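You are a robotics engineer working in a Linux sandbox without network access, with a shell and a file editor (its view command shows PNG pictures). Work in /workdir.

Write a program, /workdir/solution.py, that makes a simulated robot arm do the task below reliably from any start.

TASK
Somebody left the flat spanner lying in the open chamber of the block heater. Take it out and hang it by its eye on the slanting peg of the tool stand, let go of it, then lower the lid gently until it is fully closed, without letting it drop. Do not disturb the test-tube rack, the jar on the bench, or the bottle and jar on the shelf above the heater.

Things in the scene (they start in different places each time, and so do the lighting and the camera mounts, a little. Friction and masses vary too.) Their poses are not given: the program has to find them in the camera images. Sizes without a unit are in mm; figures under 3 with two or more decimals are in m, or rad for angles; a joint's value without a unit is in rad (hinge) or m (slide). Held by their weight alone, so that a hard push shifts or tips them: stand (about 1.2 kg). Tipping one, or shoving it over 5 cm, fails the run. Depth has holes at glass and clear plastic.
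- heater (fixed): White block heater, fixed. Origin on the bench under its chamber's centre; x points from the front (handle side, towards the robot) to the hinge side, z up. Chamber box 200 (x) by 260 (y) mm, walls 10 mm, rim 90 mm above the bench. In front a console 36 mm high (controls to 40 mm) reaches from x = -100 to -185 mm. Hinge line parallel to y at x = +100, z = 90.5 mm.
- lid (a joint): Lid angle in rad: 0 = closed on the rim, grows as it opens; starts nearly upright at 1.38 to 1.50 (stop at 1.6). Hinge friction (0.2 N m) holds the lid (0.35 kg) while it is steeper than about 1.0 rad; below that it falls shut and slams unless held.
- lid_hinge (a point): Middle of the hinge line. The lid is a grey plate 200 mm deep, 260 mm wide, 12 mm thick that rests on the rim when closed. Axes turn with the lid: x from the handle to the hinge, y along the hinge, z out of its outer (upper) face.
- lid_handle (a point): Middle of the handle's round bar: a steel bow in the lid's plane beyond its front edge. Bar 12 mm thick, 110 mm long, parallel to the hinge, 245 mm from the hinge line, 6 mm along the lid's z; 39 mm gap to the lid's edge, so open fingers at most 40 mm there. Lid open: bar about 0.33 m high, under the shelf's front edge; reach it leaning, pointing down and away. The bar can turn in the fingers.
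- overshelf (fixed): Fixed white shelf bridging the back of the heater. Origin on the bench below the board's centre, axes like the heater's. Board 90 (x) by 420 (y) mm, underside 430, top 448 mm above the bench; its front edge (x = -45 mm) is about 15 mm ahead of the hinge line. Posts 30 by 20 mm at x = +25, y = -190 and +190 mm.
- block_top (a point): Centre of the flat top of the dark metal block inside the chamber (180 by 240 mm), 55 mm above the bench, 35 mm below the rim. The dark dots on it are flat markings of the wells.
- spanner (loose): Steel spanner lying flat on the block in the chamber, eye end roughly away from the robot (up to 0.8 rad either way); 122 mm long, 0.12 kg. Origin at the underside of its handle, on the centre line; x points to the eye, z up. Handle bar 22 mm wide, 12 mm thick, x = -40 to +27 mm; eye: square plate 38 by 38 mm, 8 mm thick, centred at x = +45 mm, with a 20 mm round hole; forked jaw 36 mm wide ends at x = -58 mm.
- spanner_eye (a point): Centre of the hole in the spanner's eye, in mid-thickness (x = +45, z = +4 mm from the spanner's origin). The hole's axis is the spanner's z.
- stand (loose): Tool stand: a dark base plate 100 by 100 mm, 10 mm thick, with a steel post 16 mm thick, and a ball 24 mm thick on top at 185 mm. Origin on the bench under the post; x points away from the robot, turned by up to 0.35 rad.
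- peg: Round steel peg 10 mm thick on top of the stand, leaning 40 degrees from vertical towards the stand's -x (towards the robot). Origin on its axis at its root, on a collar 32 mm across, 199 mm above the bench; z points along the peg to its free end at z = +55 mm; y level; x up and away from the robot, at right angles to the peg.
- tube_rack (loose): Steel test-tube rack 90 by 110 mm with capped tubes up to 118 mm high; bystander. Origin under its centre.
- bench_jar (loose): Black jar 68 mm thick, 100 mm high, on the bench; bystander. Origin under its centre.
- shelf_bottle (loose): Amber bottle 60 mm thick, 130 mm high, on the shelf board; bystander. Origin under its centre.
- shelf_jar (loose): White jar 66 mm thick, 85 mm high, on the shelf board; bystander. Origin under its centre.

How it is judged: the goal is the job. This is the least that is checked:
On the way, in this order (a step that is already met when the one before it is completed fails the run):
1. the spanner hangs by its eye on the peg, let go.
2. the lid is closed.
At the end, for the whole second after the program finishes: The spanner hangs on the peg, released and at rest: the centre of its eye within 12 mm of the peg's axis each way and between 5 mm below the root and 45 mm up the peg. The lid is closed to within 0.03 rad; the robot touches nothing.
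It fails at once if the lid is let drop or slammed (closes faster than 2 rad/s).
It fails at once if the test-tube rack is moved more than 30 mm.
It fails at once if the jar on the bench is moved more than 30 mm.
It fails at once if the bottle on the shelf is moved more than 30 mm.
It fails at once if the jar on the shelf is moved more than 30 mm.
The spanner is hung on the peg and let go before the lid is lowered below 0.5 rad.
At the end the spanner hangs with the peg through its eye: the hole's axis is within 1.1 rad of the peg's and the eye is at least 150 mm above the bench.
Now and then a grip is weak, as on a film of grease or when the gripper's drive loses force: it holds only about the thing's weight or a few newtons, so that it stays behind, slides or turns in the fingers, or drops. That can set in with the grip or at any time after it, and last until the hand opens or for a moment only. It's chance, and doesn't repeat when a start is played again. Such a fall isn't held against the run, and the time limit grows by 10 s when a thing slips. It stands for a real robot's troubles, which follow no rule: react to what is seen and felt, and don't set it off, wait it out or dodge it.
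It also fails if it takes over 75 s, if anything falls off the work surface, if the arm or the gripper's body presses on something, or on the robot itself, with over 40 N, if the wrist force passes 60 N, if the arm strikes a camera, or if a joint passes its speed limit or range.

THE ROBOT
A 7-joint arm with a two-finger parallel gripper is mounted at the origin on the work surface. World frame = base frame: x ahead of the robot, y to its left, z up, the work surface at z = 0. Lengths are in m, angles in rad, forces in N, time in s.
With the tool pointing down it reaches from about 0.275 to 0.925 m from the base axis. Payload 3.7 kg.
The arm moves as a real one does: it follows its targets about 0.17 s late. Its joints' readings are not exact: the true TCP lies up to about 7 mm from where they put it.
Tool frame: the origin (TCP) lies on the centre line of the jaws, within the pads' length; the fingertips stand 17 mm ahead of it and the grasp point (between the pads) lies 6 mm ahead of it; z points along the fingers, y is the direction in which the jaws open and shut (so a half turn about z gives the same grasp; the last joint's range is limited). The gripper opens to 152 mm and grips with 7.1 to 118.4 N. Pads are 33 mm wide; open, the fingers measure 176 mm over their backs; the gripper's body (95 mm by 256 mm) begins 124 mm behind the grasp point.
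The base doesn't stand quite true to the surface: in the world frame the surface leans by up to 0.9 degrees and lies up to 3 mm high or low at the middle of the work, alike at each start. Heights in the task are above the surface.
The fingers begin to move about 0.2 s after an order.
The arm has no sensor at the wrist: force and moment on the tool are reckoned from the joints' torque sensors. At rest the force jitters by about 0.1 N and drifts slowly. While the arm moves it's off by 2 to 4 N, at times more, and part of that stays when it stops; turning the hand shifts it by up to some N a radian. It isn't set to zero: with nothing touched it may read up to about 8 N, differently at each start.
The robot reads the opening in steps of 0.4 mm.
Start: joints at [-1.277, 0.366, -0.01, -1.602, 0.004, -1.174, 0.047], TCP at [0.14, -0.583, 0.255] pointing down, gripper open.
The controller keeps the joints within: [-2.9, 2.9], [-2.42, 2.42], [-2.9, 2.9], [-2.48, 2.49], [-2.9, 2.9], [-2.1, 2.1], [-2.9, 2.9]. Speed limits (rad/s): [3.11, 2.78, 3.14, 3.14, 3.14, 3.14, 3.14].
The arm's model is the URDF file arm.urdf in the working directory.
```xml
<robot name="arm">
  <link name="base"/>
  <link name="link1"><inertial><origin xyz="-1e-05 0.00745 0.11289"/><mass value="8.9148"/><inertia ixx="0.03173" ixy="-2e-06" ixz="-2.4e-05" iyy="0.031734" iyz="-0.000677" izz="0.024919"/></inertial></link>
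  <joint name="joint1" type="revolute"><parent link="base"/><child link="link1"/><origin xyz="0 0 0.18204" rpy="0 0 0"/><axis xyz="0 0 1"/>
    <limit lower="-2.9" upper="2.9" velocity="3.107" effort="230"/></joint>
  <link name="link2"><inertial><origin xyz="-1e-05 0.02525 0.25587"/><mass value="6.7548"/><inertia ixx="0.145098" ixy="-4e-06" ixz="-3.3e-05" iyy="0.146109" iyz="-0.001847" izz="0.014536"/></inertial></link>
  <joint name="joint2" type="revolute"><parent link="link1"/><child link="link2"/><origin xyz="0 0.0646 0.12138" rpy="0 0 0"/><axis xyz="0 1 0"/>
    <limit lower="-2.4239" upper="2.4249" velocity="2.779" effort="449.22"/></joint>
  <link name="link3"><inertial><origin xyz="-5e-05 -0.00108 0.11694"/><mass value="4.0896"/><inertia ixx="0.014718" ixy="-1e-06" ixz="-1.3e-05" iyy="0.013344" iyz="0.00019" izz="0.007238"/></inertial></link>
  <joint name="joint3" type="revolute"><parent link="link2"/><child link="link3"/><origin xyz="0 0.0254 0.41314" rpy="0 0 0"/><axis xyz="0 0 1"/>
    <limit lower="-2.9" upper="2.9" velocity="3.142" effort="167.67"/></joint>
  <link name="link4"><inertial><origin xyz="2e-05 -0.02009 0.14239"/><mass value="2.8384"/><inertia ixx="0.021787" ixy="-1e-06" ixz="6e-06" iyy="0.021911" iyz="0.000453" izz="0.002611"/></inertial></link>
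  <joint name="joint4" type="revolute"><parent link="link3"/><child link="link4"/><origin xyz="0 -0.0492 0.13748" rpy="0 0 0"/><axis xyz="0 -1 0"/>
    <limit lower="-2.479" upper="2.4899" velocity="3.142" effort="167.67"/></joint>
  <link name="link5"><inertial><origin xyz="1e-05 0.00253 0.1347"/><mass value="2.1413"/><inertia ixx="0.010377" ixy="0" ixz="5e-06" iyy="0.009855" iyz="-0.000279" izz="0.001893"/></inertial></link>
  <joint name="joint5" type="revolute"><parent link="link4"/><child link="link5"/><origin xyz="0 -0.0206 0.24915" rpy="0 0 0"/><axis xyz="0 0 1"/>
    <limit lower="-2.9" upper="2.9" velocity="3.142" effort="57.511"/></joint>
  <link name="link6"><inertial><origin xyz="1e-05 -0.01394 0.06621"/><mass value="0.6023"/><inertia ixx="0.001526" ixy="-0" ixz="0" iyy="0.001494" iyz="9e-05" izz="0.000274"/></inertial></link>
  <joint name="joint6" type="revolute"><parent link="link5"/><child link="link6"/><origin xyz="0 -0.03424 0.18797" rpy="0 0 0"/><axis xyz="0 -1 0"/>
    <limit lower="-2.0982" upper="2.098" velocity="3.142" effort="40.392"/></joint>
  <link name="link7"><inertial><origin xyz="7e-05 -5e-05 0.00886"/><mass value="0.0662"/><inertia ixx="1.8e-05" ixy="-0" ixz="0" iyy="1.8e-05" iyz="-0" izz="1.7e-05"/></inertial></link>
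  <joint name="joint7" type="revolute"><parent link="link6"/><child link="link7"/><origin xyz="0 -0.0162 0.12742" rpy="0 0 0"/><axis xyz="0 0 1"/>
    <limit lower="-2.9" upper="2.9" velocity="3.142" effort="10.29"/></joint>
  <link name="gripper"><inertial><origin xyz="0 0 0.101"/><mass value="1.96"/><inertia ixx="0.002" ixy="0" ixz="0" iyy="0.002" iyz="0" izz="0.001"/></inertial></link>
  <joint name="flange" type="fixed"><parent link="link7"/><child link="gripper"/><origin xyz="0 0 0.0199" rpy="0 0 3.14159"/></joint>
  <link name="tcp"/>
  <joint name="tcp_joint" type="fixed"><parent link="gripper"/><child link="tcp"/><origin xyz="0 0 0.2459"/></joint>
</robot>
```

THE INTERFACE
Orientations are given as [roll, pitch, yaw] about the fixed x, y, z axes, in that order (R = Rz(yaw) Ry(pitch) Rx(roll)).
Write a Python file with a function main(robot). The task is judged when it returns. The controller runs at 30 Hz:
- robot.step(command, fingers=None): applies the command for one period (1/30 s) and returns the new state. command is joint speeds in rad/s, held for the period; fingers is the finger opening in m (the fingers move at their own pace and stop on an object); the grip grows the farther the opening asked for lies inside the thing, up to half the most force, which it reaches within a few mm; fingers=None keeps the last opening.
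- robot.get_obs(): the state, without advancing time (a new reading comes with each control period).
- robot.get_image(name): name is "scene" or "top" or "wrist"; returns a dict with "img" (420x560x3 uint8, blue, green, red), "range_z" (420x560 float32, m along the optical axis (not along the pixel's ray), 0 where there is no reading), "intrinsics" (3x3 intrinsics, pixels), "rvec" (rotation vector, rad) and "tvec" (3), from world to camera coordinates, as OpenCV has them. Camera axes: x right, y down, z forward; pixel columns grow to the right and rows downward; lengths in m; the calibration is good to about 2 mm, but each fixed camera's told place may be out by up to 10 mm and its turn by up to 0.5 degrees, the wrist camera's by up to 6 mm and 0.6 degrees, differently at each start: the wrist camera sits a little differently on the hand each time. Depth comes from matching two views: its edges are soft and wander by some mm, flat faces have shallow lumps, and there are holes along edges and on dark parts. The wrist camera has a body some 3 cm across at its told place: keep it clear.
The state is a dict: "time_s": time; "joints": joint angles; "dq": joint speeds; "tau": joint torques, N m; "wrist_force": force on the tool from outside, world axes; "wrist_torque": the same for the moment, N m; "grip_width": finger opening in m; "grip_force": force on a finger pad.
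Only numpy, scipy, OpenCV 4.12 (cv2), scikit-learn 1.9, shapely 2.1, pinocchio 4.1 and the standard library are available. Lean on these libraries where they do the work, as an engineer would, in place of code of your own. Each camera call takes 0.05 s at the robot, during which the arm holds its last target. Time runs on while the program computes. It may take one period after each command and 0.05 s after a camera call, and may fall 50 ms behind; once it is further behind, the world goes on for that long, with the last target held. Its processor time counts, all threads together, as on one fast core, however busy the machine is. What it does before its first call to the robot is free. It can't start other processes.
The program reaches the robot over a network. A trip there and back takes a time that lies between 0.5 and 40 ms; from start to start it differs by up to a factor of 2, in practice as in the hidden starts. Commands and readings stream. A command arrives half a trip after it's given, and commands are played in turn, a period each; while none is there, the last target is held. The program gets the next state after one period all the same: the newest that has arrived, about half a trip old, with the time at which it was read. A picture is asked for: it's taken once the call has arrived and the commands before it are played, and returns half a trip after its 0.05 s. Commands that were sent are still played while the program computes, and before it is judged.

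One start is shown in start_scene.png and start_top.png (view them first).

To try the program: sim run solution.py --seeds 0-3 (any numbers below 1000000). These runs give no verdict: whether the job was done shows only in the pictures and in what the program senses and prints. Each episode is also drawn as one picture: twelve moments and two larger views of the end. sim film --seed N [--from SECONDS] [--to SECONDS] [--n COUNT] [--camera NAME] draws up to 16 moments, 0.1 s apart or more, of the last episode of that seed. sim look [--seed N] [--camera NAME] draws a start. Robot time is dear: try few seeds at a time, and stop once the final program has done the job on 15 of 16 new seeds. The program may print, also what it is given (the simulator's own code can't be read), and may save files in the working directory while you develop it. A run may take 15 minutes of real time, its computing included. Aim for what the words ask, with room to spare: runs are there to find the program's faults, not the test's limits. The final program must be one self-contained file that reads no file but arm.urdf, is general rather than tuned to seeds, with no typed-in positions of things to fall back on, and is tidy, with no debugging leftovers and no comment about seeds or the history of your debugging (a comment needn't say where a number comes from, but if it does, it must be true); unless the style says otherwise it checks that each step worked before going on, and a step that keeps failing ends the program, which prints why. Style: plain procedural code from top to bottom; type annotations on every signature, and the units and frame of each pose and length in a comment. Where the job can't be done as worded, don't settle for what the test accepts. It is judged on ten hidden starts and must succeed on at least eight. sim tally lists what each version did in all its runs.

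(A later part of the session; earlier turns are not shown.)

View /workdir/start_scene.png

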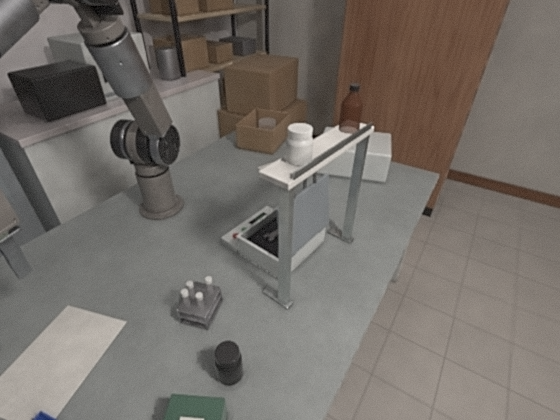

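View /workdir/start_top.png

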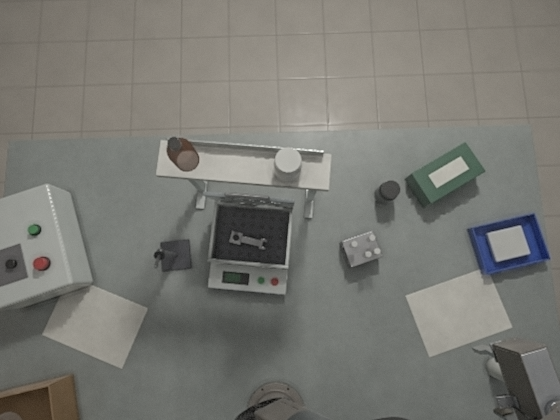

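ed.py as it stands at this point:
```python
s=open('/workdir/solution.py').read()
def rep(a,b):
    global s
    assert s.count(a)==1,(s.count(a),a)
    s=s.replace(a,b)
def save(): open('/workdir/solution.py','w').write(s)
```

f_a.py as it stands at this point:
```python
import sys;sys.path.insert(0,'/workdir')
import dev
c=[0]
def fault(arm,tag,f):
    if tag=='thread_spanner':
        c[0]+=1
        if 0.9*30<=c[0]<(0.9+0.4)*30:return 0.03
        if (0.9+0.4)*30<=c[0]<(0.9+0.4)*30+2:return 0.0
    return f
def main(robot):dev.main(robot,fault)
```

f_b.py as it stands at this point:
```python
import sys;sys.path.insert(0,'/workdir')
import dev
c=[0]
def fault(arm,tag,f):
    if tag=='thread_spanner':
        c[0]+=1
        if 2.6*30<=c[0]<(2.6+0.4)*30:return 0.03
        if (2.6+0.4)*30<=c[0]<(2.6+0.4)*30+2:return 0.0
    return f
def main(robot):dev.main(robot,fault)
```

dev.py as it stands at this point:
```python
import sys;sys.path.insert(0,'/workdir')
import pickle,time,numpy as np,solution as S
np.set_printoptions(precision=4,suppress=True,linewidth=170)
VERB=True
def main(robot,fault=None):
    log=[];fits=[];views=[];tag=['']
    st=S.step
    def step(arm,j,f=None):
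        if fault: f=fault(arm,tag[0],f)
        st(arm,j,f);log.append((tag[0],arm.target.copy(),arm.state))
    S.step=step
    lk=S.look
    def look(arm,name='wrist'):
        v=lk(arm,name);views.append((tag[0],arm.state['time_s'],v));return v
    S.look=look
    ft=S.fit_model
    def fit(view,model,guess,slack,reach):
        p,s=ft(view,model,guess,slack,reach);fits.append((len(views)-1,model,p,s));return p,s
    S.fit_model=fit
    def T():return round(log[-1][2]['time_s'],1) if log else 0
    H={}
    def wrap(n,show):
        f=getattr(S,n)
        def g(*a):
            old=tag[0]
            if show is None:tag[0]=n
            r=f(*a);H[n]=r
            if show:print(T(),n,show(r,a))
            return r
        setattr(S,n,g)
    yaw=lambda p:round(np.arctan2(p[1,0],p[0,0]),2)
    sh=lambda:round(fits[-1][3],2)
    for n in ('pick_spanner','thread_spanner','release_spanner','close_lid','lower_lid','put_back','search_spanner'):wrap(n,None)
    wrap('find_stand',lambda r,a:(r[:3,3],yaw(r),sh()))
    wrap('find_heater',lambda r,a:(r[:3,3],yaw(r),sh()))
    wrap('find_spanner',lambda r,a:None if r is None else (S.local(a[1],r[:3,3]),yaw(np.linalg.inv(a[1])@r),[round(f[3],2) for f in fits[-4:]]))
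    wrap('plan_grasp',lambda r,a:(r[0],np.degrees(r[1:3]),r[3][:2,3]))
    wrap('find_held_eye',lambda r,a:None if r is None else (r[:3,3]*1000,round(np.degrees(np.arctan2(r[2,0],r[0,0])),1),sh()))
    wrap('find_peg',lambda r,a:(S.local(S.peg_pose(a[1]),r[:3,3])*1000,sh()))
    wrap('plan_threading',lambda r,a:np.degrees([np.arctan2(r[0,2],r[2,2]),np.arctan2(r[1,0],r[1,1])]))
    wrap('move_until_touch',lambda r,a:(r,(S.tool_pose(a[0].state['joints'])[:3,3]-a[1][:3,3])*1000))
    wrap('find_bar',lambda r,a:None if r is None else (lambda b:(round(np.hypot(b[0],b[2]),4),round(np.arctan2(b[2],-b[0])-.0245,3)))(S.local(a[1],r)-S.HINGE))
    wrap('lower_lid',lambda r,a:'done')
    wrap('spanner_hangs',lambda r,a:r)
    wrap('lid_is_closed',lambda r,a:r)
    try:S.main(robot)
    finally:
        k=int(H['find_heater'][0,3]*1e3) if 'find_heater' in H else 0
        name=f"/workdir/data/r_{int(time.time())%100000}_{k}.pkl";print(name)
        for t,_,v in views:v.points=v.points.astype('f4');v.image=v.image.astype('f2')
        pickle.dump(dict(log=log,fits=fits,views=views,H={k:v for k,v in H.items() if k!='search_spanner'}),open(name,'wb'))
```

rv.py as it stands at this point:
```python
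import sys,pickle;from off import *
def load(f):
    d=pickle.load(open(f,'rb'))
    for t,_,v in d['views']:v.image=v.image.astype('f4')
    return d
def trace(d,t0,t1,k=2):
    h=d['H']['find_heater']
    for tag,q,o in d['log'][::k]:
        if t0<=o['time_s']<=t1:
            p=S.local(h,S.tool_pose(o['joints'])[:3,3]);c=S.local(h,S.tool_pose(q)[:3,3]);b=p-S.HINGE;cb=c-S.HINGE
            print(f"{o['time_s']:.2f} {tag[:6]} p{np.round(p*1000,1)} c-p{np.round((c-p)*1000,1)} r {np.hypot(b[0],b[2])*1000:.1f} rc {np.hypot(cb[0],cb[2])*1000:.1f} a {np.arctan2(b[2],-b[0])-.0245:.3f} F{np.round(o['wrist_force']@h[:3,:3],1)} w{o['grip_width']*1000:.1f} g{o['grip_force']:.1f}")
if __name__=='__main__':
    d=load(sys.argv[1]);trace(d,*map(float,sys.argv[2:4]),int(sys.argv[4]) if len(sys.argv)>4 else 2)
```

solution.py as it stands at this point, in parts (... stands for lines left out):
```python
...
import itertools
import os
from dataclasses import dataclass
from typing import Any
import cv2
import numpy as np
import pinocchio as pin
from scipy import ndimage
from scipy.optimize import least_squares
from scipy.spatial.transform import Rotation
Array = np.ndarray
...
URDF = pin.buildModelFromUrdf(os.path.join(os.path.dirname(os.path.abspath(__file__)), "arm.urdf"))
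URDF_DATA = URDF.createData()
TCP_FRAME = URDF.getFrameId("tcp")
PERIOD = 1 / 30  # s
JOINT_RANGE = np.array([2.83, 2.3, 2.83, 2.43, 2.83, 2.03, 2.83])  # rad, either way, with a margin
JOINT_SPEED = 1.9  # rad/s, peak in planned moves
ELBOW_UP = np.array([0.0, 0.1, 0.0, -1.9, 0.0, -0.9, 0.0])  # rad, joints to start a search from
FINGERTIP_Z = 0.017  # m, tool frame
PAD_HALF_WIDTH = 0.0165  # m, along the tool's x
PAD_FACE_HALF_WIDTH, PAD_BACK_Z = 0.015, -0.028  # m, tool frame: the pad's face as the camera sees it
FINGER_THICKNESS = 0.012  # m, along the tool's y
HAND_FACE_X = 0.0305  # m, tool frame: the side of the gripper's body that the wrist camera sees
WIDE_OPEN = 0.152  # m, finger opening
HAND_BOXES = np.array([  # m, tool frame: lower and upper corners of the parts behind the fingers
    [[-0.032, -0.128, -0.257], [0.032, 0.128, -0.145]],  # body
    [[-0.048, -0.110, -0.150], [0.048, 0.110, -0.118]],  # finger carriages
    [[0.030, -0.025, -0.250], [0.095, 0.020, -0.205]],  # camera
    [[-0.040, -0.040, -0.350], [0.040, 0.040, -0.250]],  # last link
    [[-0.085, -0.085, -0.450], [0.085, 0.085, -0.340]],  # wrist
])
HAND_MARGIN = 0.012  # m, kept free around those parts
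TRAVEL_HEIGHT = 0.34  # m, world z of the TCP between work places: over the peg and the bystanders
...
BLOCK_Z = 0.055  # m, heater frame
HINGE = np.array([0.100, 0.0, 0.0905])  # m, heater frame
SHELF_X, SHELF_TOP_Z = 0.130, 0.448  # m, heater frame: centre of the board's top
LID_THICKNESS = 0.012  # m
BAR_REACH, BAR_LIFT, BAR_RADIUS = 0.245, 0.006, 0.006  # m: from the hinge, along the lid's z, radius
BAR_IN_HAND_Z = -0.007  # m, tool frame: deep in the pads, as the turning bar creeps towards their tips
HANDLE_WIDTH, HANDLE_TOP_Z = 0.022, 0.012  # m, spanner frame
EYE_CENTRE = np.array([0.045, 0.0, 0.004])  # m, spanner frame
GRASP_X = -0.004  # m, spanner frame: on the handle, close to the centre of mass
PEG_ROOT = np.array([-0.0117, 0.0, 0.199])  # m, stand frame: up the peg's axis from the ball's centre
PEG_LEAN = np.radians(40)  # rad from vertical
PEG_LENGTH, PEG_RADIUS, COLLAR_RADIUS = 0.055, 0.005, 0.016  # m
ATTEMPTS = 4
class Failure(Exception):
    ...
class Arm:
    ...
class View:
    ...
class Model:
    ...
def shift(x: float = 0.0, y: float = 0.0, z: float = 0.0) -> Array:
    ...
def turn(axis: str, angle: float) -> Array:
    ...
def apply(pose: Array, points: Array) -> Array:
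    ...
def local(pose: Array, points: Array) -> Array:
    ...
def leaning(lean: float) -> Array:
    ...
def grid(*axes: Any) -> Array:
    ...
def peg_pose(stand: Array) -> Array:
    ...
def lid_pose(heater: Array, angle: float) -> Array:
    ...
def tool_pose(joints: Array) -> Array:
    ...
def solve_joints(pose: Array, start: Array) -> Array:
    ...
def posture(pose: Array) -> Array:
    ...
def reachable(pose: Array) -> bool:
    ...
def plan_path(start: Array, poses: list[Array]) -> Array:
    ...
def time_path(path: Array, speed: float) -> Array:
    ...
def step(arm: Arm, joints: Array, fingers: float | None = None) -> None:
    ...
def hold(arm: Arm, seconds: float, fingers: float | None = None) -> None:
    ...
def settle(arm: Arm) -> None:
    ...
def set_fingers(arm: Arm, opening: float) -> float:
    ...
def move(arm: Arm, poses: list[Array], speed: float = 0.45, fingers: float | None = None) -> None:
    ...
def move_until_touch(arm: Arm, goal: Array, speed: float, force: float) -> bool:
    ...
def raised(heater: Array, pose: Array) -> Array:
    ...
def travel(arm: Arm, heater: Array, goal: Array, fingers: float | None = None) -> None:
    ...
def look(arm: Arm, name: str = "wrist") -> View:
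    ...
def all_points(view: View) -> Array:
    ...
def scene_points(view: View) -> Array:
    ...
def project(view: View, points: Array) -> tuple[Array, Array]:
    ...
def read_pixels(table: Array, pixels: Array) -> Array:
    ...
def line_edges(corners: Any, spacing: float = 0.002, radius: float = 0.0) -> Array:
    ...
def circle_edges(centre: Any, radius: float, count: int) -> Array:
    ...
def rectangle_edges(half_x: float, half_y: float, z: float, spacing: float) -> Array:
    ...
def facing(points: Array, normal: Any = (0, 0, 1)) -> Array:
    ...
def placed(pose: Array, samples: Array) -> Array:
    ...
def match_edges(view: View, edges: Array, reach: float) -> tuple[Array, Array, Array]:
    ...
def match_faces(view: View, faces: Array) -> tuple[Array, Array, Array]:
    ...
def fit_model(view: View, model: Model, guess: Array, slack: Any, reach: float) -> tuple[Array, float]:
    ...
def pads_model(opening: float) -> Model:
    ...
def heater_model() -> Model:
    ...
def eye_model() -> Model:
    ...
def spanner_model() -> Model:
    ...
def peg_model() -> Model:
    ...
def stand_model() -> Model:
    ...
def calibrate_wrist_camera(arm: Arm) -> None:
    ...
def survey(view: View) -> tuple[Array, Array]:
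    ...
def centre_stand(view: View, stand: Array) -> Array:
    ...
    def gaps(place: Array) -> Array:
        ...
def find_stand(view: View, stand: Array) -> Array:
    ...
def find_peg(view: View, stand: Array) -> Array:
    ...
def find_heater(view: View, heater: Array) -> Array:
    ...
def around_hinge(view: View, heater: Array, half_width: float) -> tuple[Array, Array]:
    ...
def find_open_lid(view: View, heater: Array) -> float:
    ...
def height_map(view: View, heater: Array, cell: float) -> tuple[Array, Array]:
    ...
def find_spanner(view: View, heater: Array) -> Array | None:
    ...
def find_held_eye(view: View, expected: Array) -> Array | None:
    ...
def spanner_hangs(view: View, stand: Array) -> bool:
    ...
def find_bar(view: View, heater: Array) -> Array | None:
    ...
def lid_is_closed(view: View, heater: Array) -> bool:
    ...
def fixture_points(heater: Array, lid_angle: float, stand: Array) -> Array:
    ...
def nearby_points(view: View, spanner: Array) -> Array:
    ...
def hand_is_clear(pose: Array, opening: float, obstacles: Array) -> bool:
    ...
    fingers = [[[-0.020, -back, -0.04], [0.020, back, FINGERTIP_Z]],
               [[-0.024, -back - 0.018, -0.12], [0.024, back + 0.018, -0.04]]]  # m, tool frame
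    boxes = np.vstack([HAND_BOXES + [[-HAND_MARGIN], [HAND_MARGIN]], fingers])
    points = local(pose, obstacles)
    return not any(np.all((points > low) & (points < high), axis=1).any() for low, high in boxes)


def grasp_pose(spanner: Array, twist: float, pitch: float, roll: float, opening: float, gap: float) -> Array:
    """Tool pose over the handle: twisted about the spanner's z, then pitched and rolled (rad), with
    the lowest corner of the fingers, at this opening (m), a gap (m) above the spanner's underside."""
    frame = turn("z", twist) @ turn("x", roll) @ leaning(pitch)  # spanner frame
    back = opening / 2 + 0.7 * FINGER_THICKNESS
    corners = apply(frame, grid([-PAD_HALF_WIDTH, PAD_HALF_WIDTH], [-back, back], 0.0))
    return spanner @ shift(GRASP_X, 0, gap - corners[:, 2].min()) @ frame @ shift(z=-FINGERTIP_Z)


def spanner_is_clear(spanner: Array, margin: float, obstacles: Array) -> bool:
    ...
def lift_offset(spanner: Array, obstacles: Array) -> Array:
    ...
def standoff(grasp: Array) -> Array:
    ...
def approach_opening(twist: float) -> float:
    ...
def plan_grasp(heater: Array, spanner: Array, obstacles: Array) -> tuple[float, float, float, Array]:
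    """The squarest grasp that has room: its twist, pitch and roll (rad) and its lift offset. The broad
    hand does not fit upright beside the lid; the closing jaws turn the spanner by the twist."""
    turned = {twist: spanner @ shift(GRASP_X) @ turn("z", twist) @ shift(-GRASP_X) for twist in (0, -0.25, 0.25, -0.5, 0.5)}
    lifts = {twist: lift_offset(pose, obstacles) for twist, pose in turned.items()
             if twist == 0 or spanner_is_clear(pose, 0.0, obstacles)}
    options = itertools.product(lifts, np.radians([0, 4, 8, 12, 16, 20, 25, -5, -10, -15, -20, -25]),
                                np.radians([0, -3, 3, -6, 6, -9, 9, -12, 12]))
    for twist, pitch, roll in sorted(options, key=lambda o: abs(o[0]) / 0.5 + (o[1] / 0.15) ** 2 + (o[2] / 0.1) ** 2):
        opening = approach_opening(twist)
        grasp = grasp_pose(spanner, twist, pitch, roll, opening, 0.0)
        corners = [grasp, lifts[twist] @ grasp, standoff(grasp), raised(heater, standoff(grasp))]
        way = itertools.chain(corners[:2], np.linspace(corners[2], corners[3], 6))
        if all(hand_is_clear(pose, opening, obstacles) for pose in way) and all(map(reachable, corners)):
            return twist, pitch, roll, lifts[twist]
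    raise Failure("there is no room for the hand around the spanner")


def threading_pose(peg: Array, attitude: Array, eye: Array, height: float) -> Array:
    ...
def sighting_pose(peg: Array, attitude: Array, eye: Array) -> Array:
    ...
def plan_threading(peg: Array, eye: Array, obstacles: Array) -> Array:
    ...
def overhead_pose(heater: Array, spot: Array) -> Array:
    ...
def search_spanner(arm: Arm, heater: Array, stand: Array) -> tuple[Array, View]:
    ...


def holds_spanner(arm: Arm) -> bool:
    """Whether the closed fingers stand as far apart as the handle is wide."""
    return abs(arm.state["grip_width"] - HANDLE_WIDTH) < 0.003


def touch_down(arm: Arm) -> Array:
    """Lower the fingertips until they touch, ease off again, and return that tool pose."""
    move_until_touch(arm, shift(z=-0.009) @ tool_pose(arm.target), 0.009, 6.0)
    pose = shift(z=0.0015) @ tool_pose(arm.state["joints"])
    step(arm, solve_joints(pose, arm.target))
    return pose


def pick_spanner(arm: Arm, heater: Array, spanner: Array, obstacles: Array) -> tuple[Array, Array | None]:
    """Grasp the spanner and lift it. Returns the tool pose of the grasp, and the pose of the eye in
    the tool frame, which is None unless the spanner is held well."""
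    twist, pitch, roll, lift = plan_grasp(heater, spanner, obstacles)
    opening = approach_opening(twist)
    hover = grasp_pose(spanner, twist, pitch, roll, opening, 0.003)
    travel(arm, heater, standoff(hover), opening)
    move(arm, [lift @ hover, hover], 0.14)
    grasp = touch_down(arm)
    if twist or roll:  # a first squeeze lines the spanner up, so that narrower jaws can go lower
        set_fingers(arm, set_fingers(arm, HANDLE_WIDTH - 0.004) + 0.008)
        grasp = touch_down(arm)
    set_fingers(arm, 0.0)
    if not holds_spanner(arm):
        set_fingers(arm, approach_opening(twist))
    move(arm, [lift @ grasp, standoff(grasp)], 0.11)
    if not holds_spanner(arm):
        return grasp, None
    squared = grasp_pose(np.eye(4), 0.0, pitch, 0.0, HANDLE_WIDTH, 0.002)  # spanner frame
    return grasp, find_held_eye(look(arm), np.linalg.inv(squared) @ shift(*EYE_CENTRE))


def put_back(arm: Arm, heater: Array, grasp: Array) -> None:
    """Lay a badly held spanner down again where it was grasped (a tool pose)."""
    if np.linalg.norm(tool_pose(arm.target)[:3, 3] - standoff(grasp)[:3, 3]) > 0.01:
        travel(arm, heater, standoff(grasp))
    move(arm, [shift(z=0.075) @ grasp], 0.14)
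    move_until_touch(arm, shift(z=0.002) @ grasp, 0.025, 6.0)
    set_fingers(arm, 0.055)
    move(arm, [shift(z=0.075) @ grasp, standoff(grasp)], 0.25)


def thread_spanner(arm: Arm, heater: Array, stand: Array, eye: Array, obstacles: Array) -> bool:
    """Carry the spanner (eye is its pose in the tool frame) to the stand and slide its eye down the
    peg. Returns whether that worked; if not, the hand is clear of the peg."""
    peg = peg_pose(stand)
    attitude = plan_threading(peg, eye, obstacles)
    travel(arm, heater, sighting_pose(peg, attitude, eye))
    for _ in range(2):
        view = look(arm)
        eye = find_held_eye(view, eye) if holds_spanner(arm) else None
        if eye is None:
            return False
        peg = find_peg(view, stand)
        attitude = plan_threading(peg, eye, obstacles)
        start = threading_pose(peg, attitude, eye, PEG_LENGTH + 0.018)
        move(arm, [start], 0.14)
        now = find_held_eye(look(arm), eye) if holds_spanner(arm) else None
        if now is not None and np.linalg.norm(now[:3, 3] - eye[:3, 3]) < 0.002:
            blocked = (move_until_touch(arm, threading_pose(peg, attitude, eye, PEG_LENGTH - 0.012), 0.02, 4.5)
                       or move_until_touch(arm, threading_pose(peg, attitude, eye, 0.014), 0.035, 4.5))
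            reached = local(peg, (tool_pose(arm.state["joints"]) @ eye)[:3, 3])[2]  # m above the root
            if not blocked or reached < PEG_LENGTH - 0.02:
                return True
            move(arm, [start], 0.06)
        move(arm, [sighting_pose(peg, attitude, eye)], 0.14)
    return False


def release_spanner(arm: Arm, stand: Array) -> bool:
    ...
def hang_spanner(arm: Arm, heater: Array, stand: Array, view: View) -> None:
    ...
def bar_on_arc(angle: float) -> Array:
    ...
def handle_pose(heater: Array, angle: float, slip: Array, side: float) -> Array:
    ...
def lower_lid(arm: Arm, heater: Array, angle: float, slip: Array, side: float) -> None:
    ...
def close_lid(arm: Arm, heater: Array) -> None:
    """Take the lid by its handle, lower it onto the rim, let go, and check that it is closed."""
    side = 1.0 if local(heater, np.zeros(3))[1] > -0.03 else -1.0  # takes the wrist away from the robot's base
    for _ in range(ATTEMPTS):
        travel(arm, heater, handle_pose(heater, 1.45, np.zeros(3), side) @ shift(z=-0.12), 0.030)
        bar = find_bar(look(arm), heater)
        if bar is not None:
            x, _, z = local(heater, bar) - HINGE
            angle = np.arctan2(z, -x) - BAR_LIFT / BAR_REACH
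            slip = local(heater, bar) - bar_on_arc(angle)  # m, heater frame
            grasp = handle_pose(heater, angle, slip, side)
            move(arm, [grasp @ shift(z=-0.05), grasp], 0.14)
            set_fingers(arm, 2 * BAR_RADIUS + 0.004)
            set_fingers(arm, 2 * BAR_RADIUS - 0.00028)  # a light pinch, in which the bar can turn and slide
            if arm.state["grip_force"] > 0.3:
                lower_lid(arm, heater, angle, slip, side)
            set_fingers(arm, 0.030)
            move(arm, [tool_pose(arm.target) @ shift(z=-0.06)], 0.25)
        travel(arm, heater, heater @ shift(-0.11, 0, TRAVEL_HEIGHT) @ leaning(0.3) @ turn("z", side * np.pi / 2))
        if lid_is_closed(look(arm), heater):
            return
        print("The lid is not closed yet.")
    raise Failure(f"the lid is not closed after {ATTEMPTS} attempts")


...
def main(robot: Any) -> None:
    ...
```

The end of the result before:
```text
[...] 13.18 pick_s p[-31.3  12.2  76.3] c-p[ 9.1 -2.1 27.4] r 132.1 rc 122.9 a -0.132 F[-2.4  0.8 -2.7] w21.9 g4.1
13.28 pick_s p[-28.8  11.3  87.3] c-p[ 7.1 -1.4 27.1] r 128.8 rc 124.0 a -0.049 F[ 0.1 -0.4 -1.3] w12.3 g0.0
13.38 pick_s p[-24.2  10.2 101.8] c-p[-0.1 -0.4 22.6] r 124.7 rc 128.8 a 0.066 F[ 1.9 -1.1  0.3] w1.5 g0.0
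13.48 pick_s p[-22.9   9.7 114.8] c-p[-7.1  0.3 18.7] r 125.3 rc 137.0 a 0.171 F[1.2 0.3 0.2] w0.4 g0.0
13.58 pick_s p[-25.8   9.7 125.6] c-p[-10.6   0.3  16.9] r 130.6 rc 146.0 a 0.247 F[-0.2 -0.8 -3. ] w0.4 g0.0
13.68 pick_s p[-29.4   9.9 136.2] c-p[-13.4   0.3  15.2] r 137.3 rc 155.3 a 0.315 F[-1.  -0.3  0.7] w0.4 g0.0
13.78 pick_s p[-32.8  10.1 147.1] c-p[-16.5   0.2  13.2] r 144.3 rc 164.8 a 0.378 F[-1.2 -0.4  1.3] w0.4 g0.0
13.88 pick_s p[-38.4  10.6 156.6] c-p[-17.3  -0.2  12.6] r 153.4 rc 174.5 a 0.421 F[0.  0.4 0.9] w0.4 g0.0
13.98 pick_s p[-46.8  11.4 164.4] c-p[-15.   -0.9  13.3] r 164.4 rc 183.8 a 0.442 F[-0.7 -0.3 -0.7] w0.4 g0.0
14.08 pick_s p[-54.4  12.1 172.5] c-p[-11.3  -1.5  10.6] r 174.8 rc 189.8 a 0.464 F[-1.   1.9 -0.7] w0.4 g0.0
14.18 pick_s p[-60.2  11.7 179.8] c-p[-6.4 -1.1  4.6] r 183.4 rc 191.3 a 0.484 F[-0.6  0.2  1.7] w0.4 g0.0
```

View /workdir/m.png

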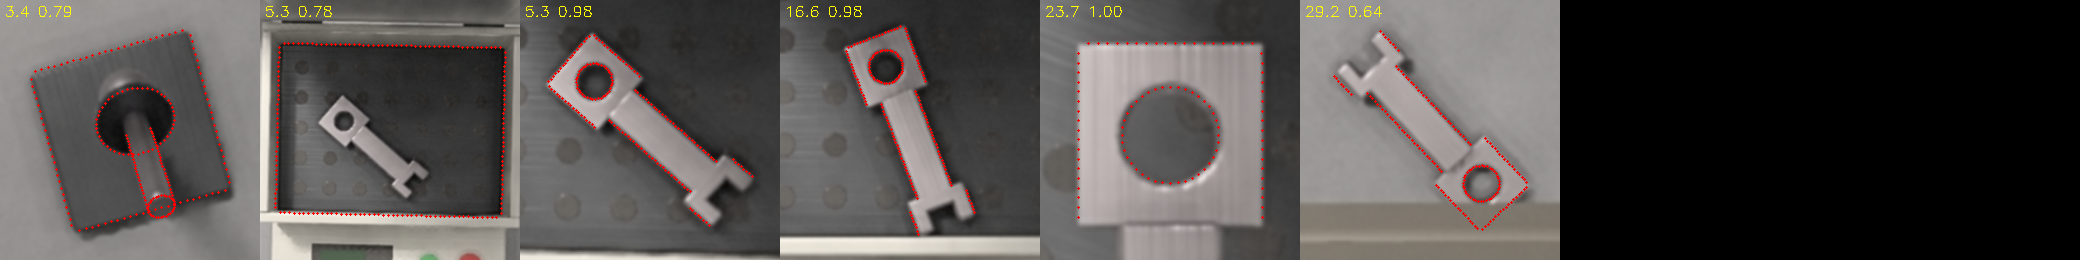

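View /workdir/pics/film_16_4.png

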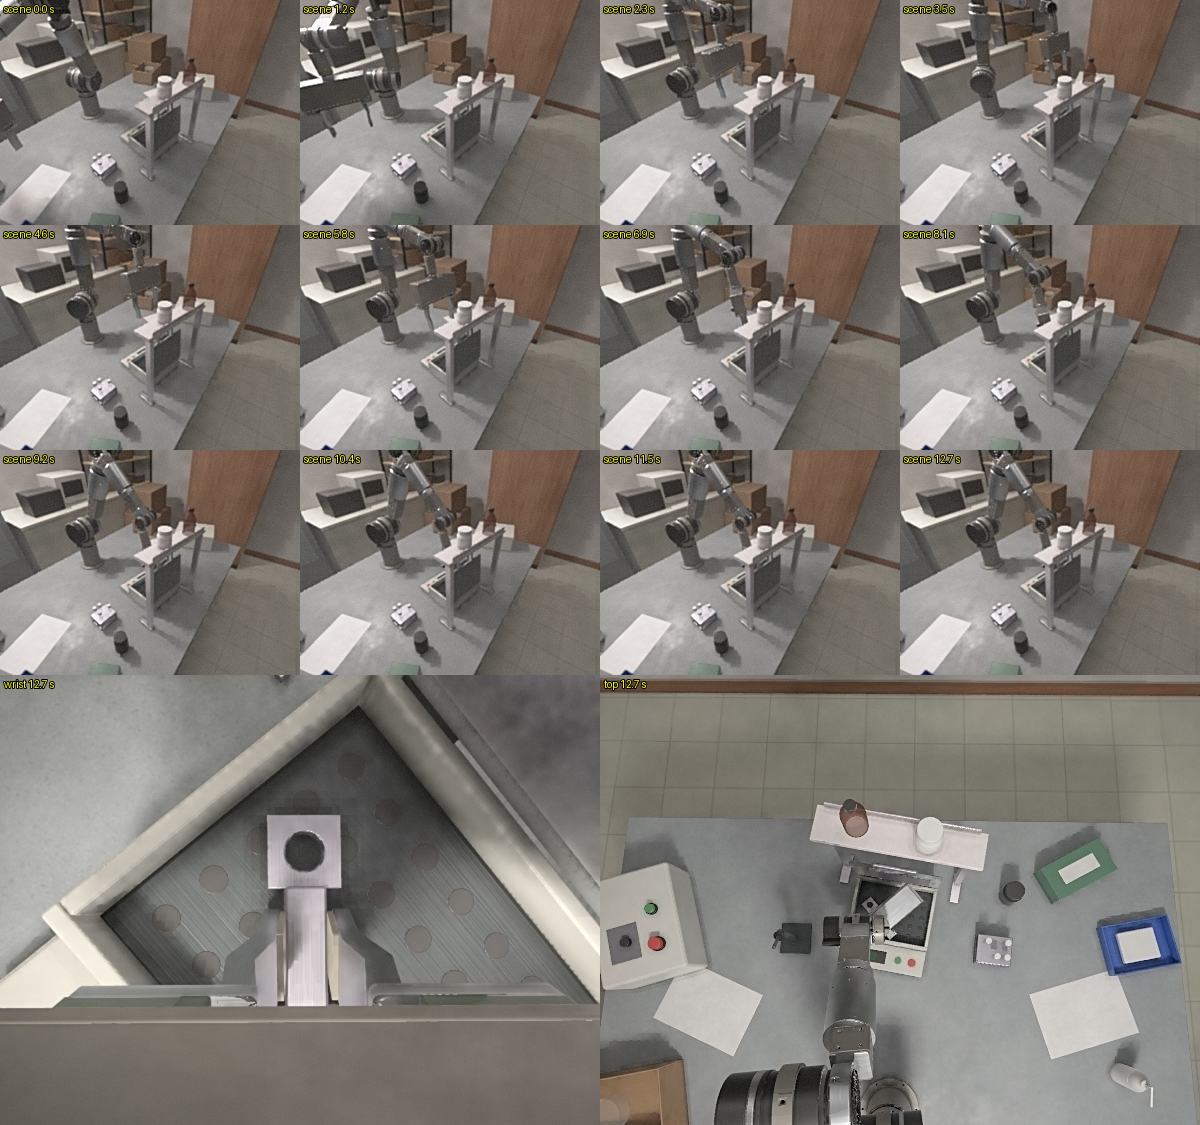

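```bash
cd /workdir; python3 - <<'E'
from ed import *
import ed
def block(a,b,new):
    i=ed.s.index(a);j=ed.s.index(b,i);ed.s=ed.s[:i]+new+ed.s[j:]
block("def touch_down(","def thread_spanner(",'''def pick_spanner(arm: Arm, heater: Array, spanner: Array, obstacles: Array) -> tuple[Array, Array | None]:
    """Grasp the spanner and lift it. Returns the tool pose of the grasp, and the pose of the eye in
    the tool frame, which is None unless the spanner is held well."""
    twist, pitch, roll, lift = plan_grasp(heater, spanner, obstacles)
    opening = approach_opening(twist)
    grasp = grasp_pose(spanner, twist, pitch, roll, opening)
    travel(arm, heater, standoff(grasp), opening)
    move(arm, [lift @ grasp], 0.2)

    # The arm is too stiff to feel for the surface, so the height comes from a second, close look.
    spanner, share = fit_model(look(arm), spanner_model(), spanner, [0.005, 0.005, 0.005, 0.003, 0.003, 0.03], 0.006)
    if share < 0.4:
        move(arm, [standoff(grasp)], 0.2)
        return grasp, None
    grasp = grasp_pose(spanner, twist, pitch, roll, opening)
    move(arm, [grasp], 0.06)
    if twist or roll:  # a first squeeze lines the spanner up, and narrower jaws can then go lower
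        opening = set_fingers(arm, set_fingers(arm, HANDLE_WIDTH - 0.002) + 0.005)
        grasp = grasp_pose(spanner, twist, pitch, roll, opening)
        move(arm, [grasp], 0.02)
    set_fingers(arm, 0.0)
    if not holds_spanner(arm):
        set_fingers(arm, approach_opening(twist))
    move(arm, [lift @ grasp, standoff(grasp)], 0.11)
    if not holds_spanner(arm):
        return grasp, None
    squared = grasp_pose(np.eye(4), 0.0, pitch, 0.0, HANDLE_WIDTH)  # spanner frame
    return grasp, find_held_eye(look(arm), np.linalg.inv(squared) @ shift(*EYE_CENTRE))


def put_back(arm: Arm, heater: Array, grasp: Array) -> None:
    """Lay a badly held spanner down again where it was grasped (a tool pose)."""
    if np.linalg.norm(tool_pose(arm.target)[:3, 3] - standoff(grasp)[:3, 3]) > 0.01:
        travel(arm, heater, standoff(grasp))
    move(arm, [shift(z=0.075) @ grasp], 0.14, HANDLE_WIDTH - PINCH)  # loose enough to swing flat as it lands
    move_until_touch(arm, shift(z=0.006) @ grasp, 0.04, 10.0)
    set_fingers(arm, 0.055)
    move(arm, [shift(z=0.075) @ grasp, standoff(grasp)], 0.25)


''')
rep('''def grasp_pose(spanner: Array, twist: float, pitch: float, roll: float, opening: float, gap: float) -> Array:''','''def grasp_pose(spanner: Array, twist: float, pitch: float, roll: float, opening: float) -> Array:''')
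rep("at this opening (m), a gap (m) above the spanner's underside","at this opening (m), just above what the spanner lies on")
rep("gap - corners[:, 2].min()","TIP_GAP - corners[:, 2].min()")
rep("grasp_pose(spanner, twist, pitch, roll, opening, 0.0)","grasp_pose(spanner, twist, pitch, roll, opening)")
rep("WIDE_OPEN = 0.152  # m, finger opening\n","WIDE_OPEN = 0.152  # m, finger opening\nPINCH = 0.0003  # m by which the opening lies inside a thing for a light grip\nTIP_GAP = 0.002  # m, left under the fingertips when grasping\n")
rep("2 * BAR_RADIUS - 0.00028)  # a light pinch, in which","2 * BAR_RADIUS - PINCH)  # a light grip, in which")
save()
s=open('dev.py').read()
s=s.replace("v.points=v.points.astype('f4');v.image=v.image.astype('f2')","v.points=None;v.image=v.image.clip(0,255).round().astype('u1');v.depth=v.depth.astype('f4')")
s=s.replace("    wrap('find_peg'","    wrap('pick_spanner',lambda r,a:[round(f[3],2) for f in fits if len(f[1].faces)==60][-1])\n    wrap('find_peg'")
s=s.replace("        k=int(","""        F=np.array([o['wrist_force'] for _,_,o in log]);F-=F[0];tg=np.array([t for t,_,_ in log])
        print('peakF',{str(t):round(float(np.linalg.norm(F[tg==t],axis=1).max())) for t in dict.fromkeys(tg)})
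        k=int(""")
open('dev.py','w').write(s)
s=open('rv.py').read()
s=s.replace("v.image=v.image.astype('f4')","""
        v.image=v.image.astype('f4');r,c=np.indices(v.depth.shape);v.points=S.apply(v.camera,np.dstack([c,r,np.ones_like(r)])@np.linalg.inv(v.intrinsics).T*v.depth[...,None])""")
open('rv.py','w').write(s)
E
sed -i 's/,.04,0)/,.04)/; s/,.022,.002)/,.022)/' mc.py
sim run f_a.py --seeds 3; sim run f_b.py --seeds 4
```

```text
seed 3: ran (57.41 s, 0.54 s of it while the program computed)
  peaks (forces smoothed over 0.04 s; joint_speed as a share of its limit): {'wrist_N': 17.1, 'joint_speed': 0.61}
  printed:
    3.4 find_stand (array([ 0.5306,  0.302 , -0.0042]), np.float64(0.27), 0.79)
    5.3 find_heater (array([ 0.5707, -0.0451, -0.    ]), np.float64(0.03), 0.78)
    5.3 find_spanner (array([-0.0215,  0.0143,  0.055 ]), np.float64(0.87), [0.98, 0.98, 0.63, 0.63])
    5.3 plan_grasp (-0.25, array([12., -3.]), array([0., 0.]))
    14.4 find_held_eye (array([46.7291, -1.5891, 30.029 ]), np.float64(10.7), 1.0)
    14.4 pick_spanner 0.96
    14.4 plan_threading [ 12. -45.]
    The spanner is not in the fingers.
    20.0 find_spanner (array([-0.2744,  0.1592, -0.0005]), np.float64(2.89), [0.74, 0.74, 0.49, 0.51])
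    20.0 plan_grasp (0, array([8., 0.]), array([-0.006,  0.   ]))
    28.5 find_held_eye (array([49.983 , -0.3631, 21.3944]), np.float64(8.0), 0.98)
    28.5 pick_spanner 0.83
    28.5 plan_threading [ 12. -30.]
    32.6 find_held_eye (array([49.5801,  0.086 , 21.2861]), np.float64(7.8), 0.95)
    32.6 find_peg (array([ 1.3752,  0.2496, -0.7934]), 0.38)
    32.6 plan_threading [ 12. -30.]
    33.7 find_held_eye (array([50.03  , -0.3265, 21.0952]), np.float64(7.9), 0.89)
    35.8 move_until_touch (False, array([0.4985, 0.0592, 0.7554]))
    37.3 move_until_touch (False, array([0.5221, 0.0881, 0.8566]))
    39.7 spanner_hangs True
    The spanner hangs on the peg.
    42.2 find_bar (np.float64(0.2458), np.float64(1.382))
    52.5 lower_lid done
    56.0 lid_is_closed True
    The lid is closed.
    peakF {'': 6, 'pick_spanner': 7, 'thread_spanner': 8, 'search_spanner': 5, 'release_spanner': 5, 'close_lid': 10, 'lower_lid': 18}
    /workdir/data/r_20326_570.pkl
seed 3 drawn, picture: /workdir/pics/film_18_3.png
1 run
seed 4: ran (54.33 s, 0.48 s of it while the program computed)
  peaks (forces smoothed over 0.04 s; joint_speed as a share of its limit): {'wrist_N': 33.89, 'joint_speed': 0.61}
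  printed:
    3.5 find_stand (array([ 0.5284,  0.3201, -0.0068]), np.float64(-0.01), 0.83)
    5.3 find_heater (array([ 0.6063, -0.003 , -0.0032]), np.float64(-0.16), 0.84)
    5.3 find_spanner (array([-0.0136,  0.0436,  0.0546]), np.float64(1.37), [0.99, 0.63, 0.99, 0.31])
    5.3 plan_grasp (-0.5, array([12., -6.]), array([-0.006,  0.   ]))
    14.6 find_held_eye (array([40.6582, -0.9125, 29.0039]), np.float64(12.2), 0.99)
    14.6 pick_spanner 0.9
    14.6 plan_threading [  4. -15.]
    The spanner is not in the fingers.
    19.6 find_spanner (array([-0.2238,  0.3641,  0.0048]), np.float64(-0.38), [0.97, 0.63, 0.95, 0.6])
    19.6 plan_grasp (0, array([4., 0.]), array([-0.006,  0.   ]))
    26.8 find_held_eye (array([48.6278, -0.7792, 19.432 ]), np.float64(4.8), 0.5)
    26.8 pick_spanner 0.97
    26.8 plan_threading [4. 0.]
    29.0 find_held_eye (array([47.8274, -0.4653, 19.3347]), np.float64(4.1), 0.8)
    29.0 find_peg (array([ 2.6219,  0.6281, -1.002 ]), 0.66)
    29.0 plan_threading [4. 0.]
    30.2 find_held_eye (array([48.105 , -0.5744, 19.3449]), np.float64(2.7), 0.83)
    32.3 move_until_touch (False, array([0.0975, 0.7981, 0.6713]))
    33.7 move_until_touch (False, array([0.1132, 0.8545, 0.7373]))
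    36.1 spanner_hangs True
    The spanner hangs on the peg.
    38.4 find_bar (np.float64(0.2464), np.float64(1.47))
    49.4 lower_lid done
    52.9 lid_is_closed True
    The lid is closed.
    peakF {'': 7, 'pick_spanner': 8, 'thread_spanner': 8, 'search_spanner': 6, 'release_spanner': 6, 'close_lid': 8, 'lower_lid': 37}
    /workdir/data/r_20365_606.pkl
seed 4 drawn, picture: /workdir/pics/film_19_4.png
1 run
```

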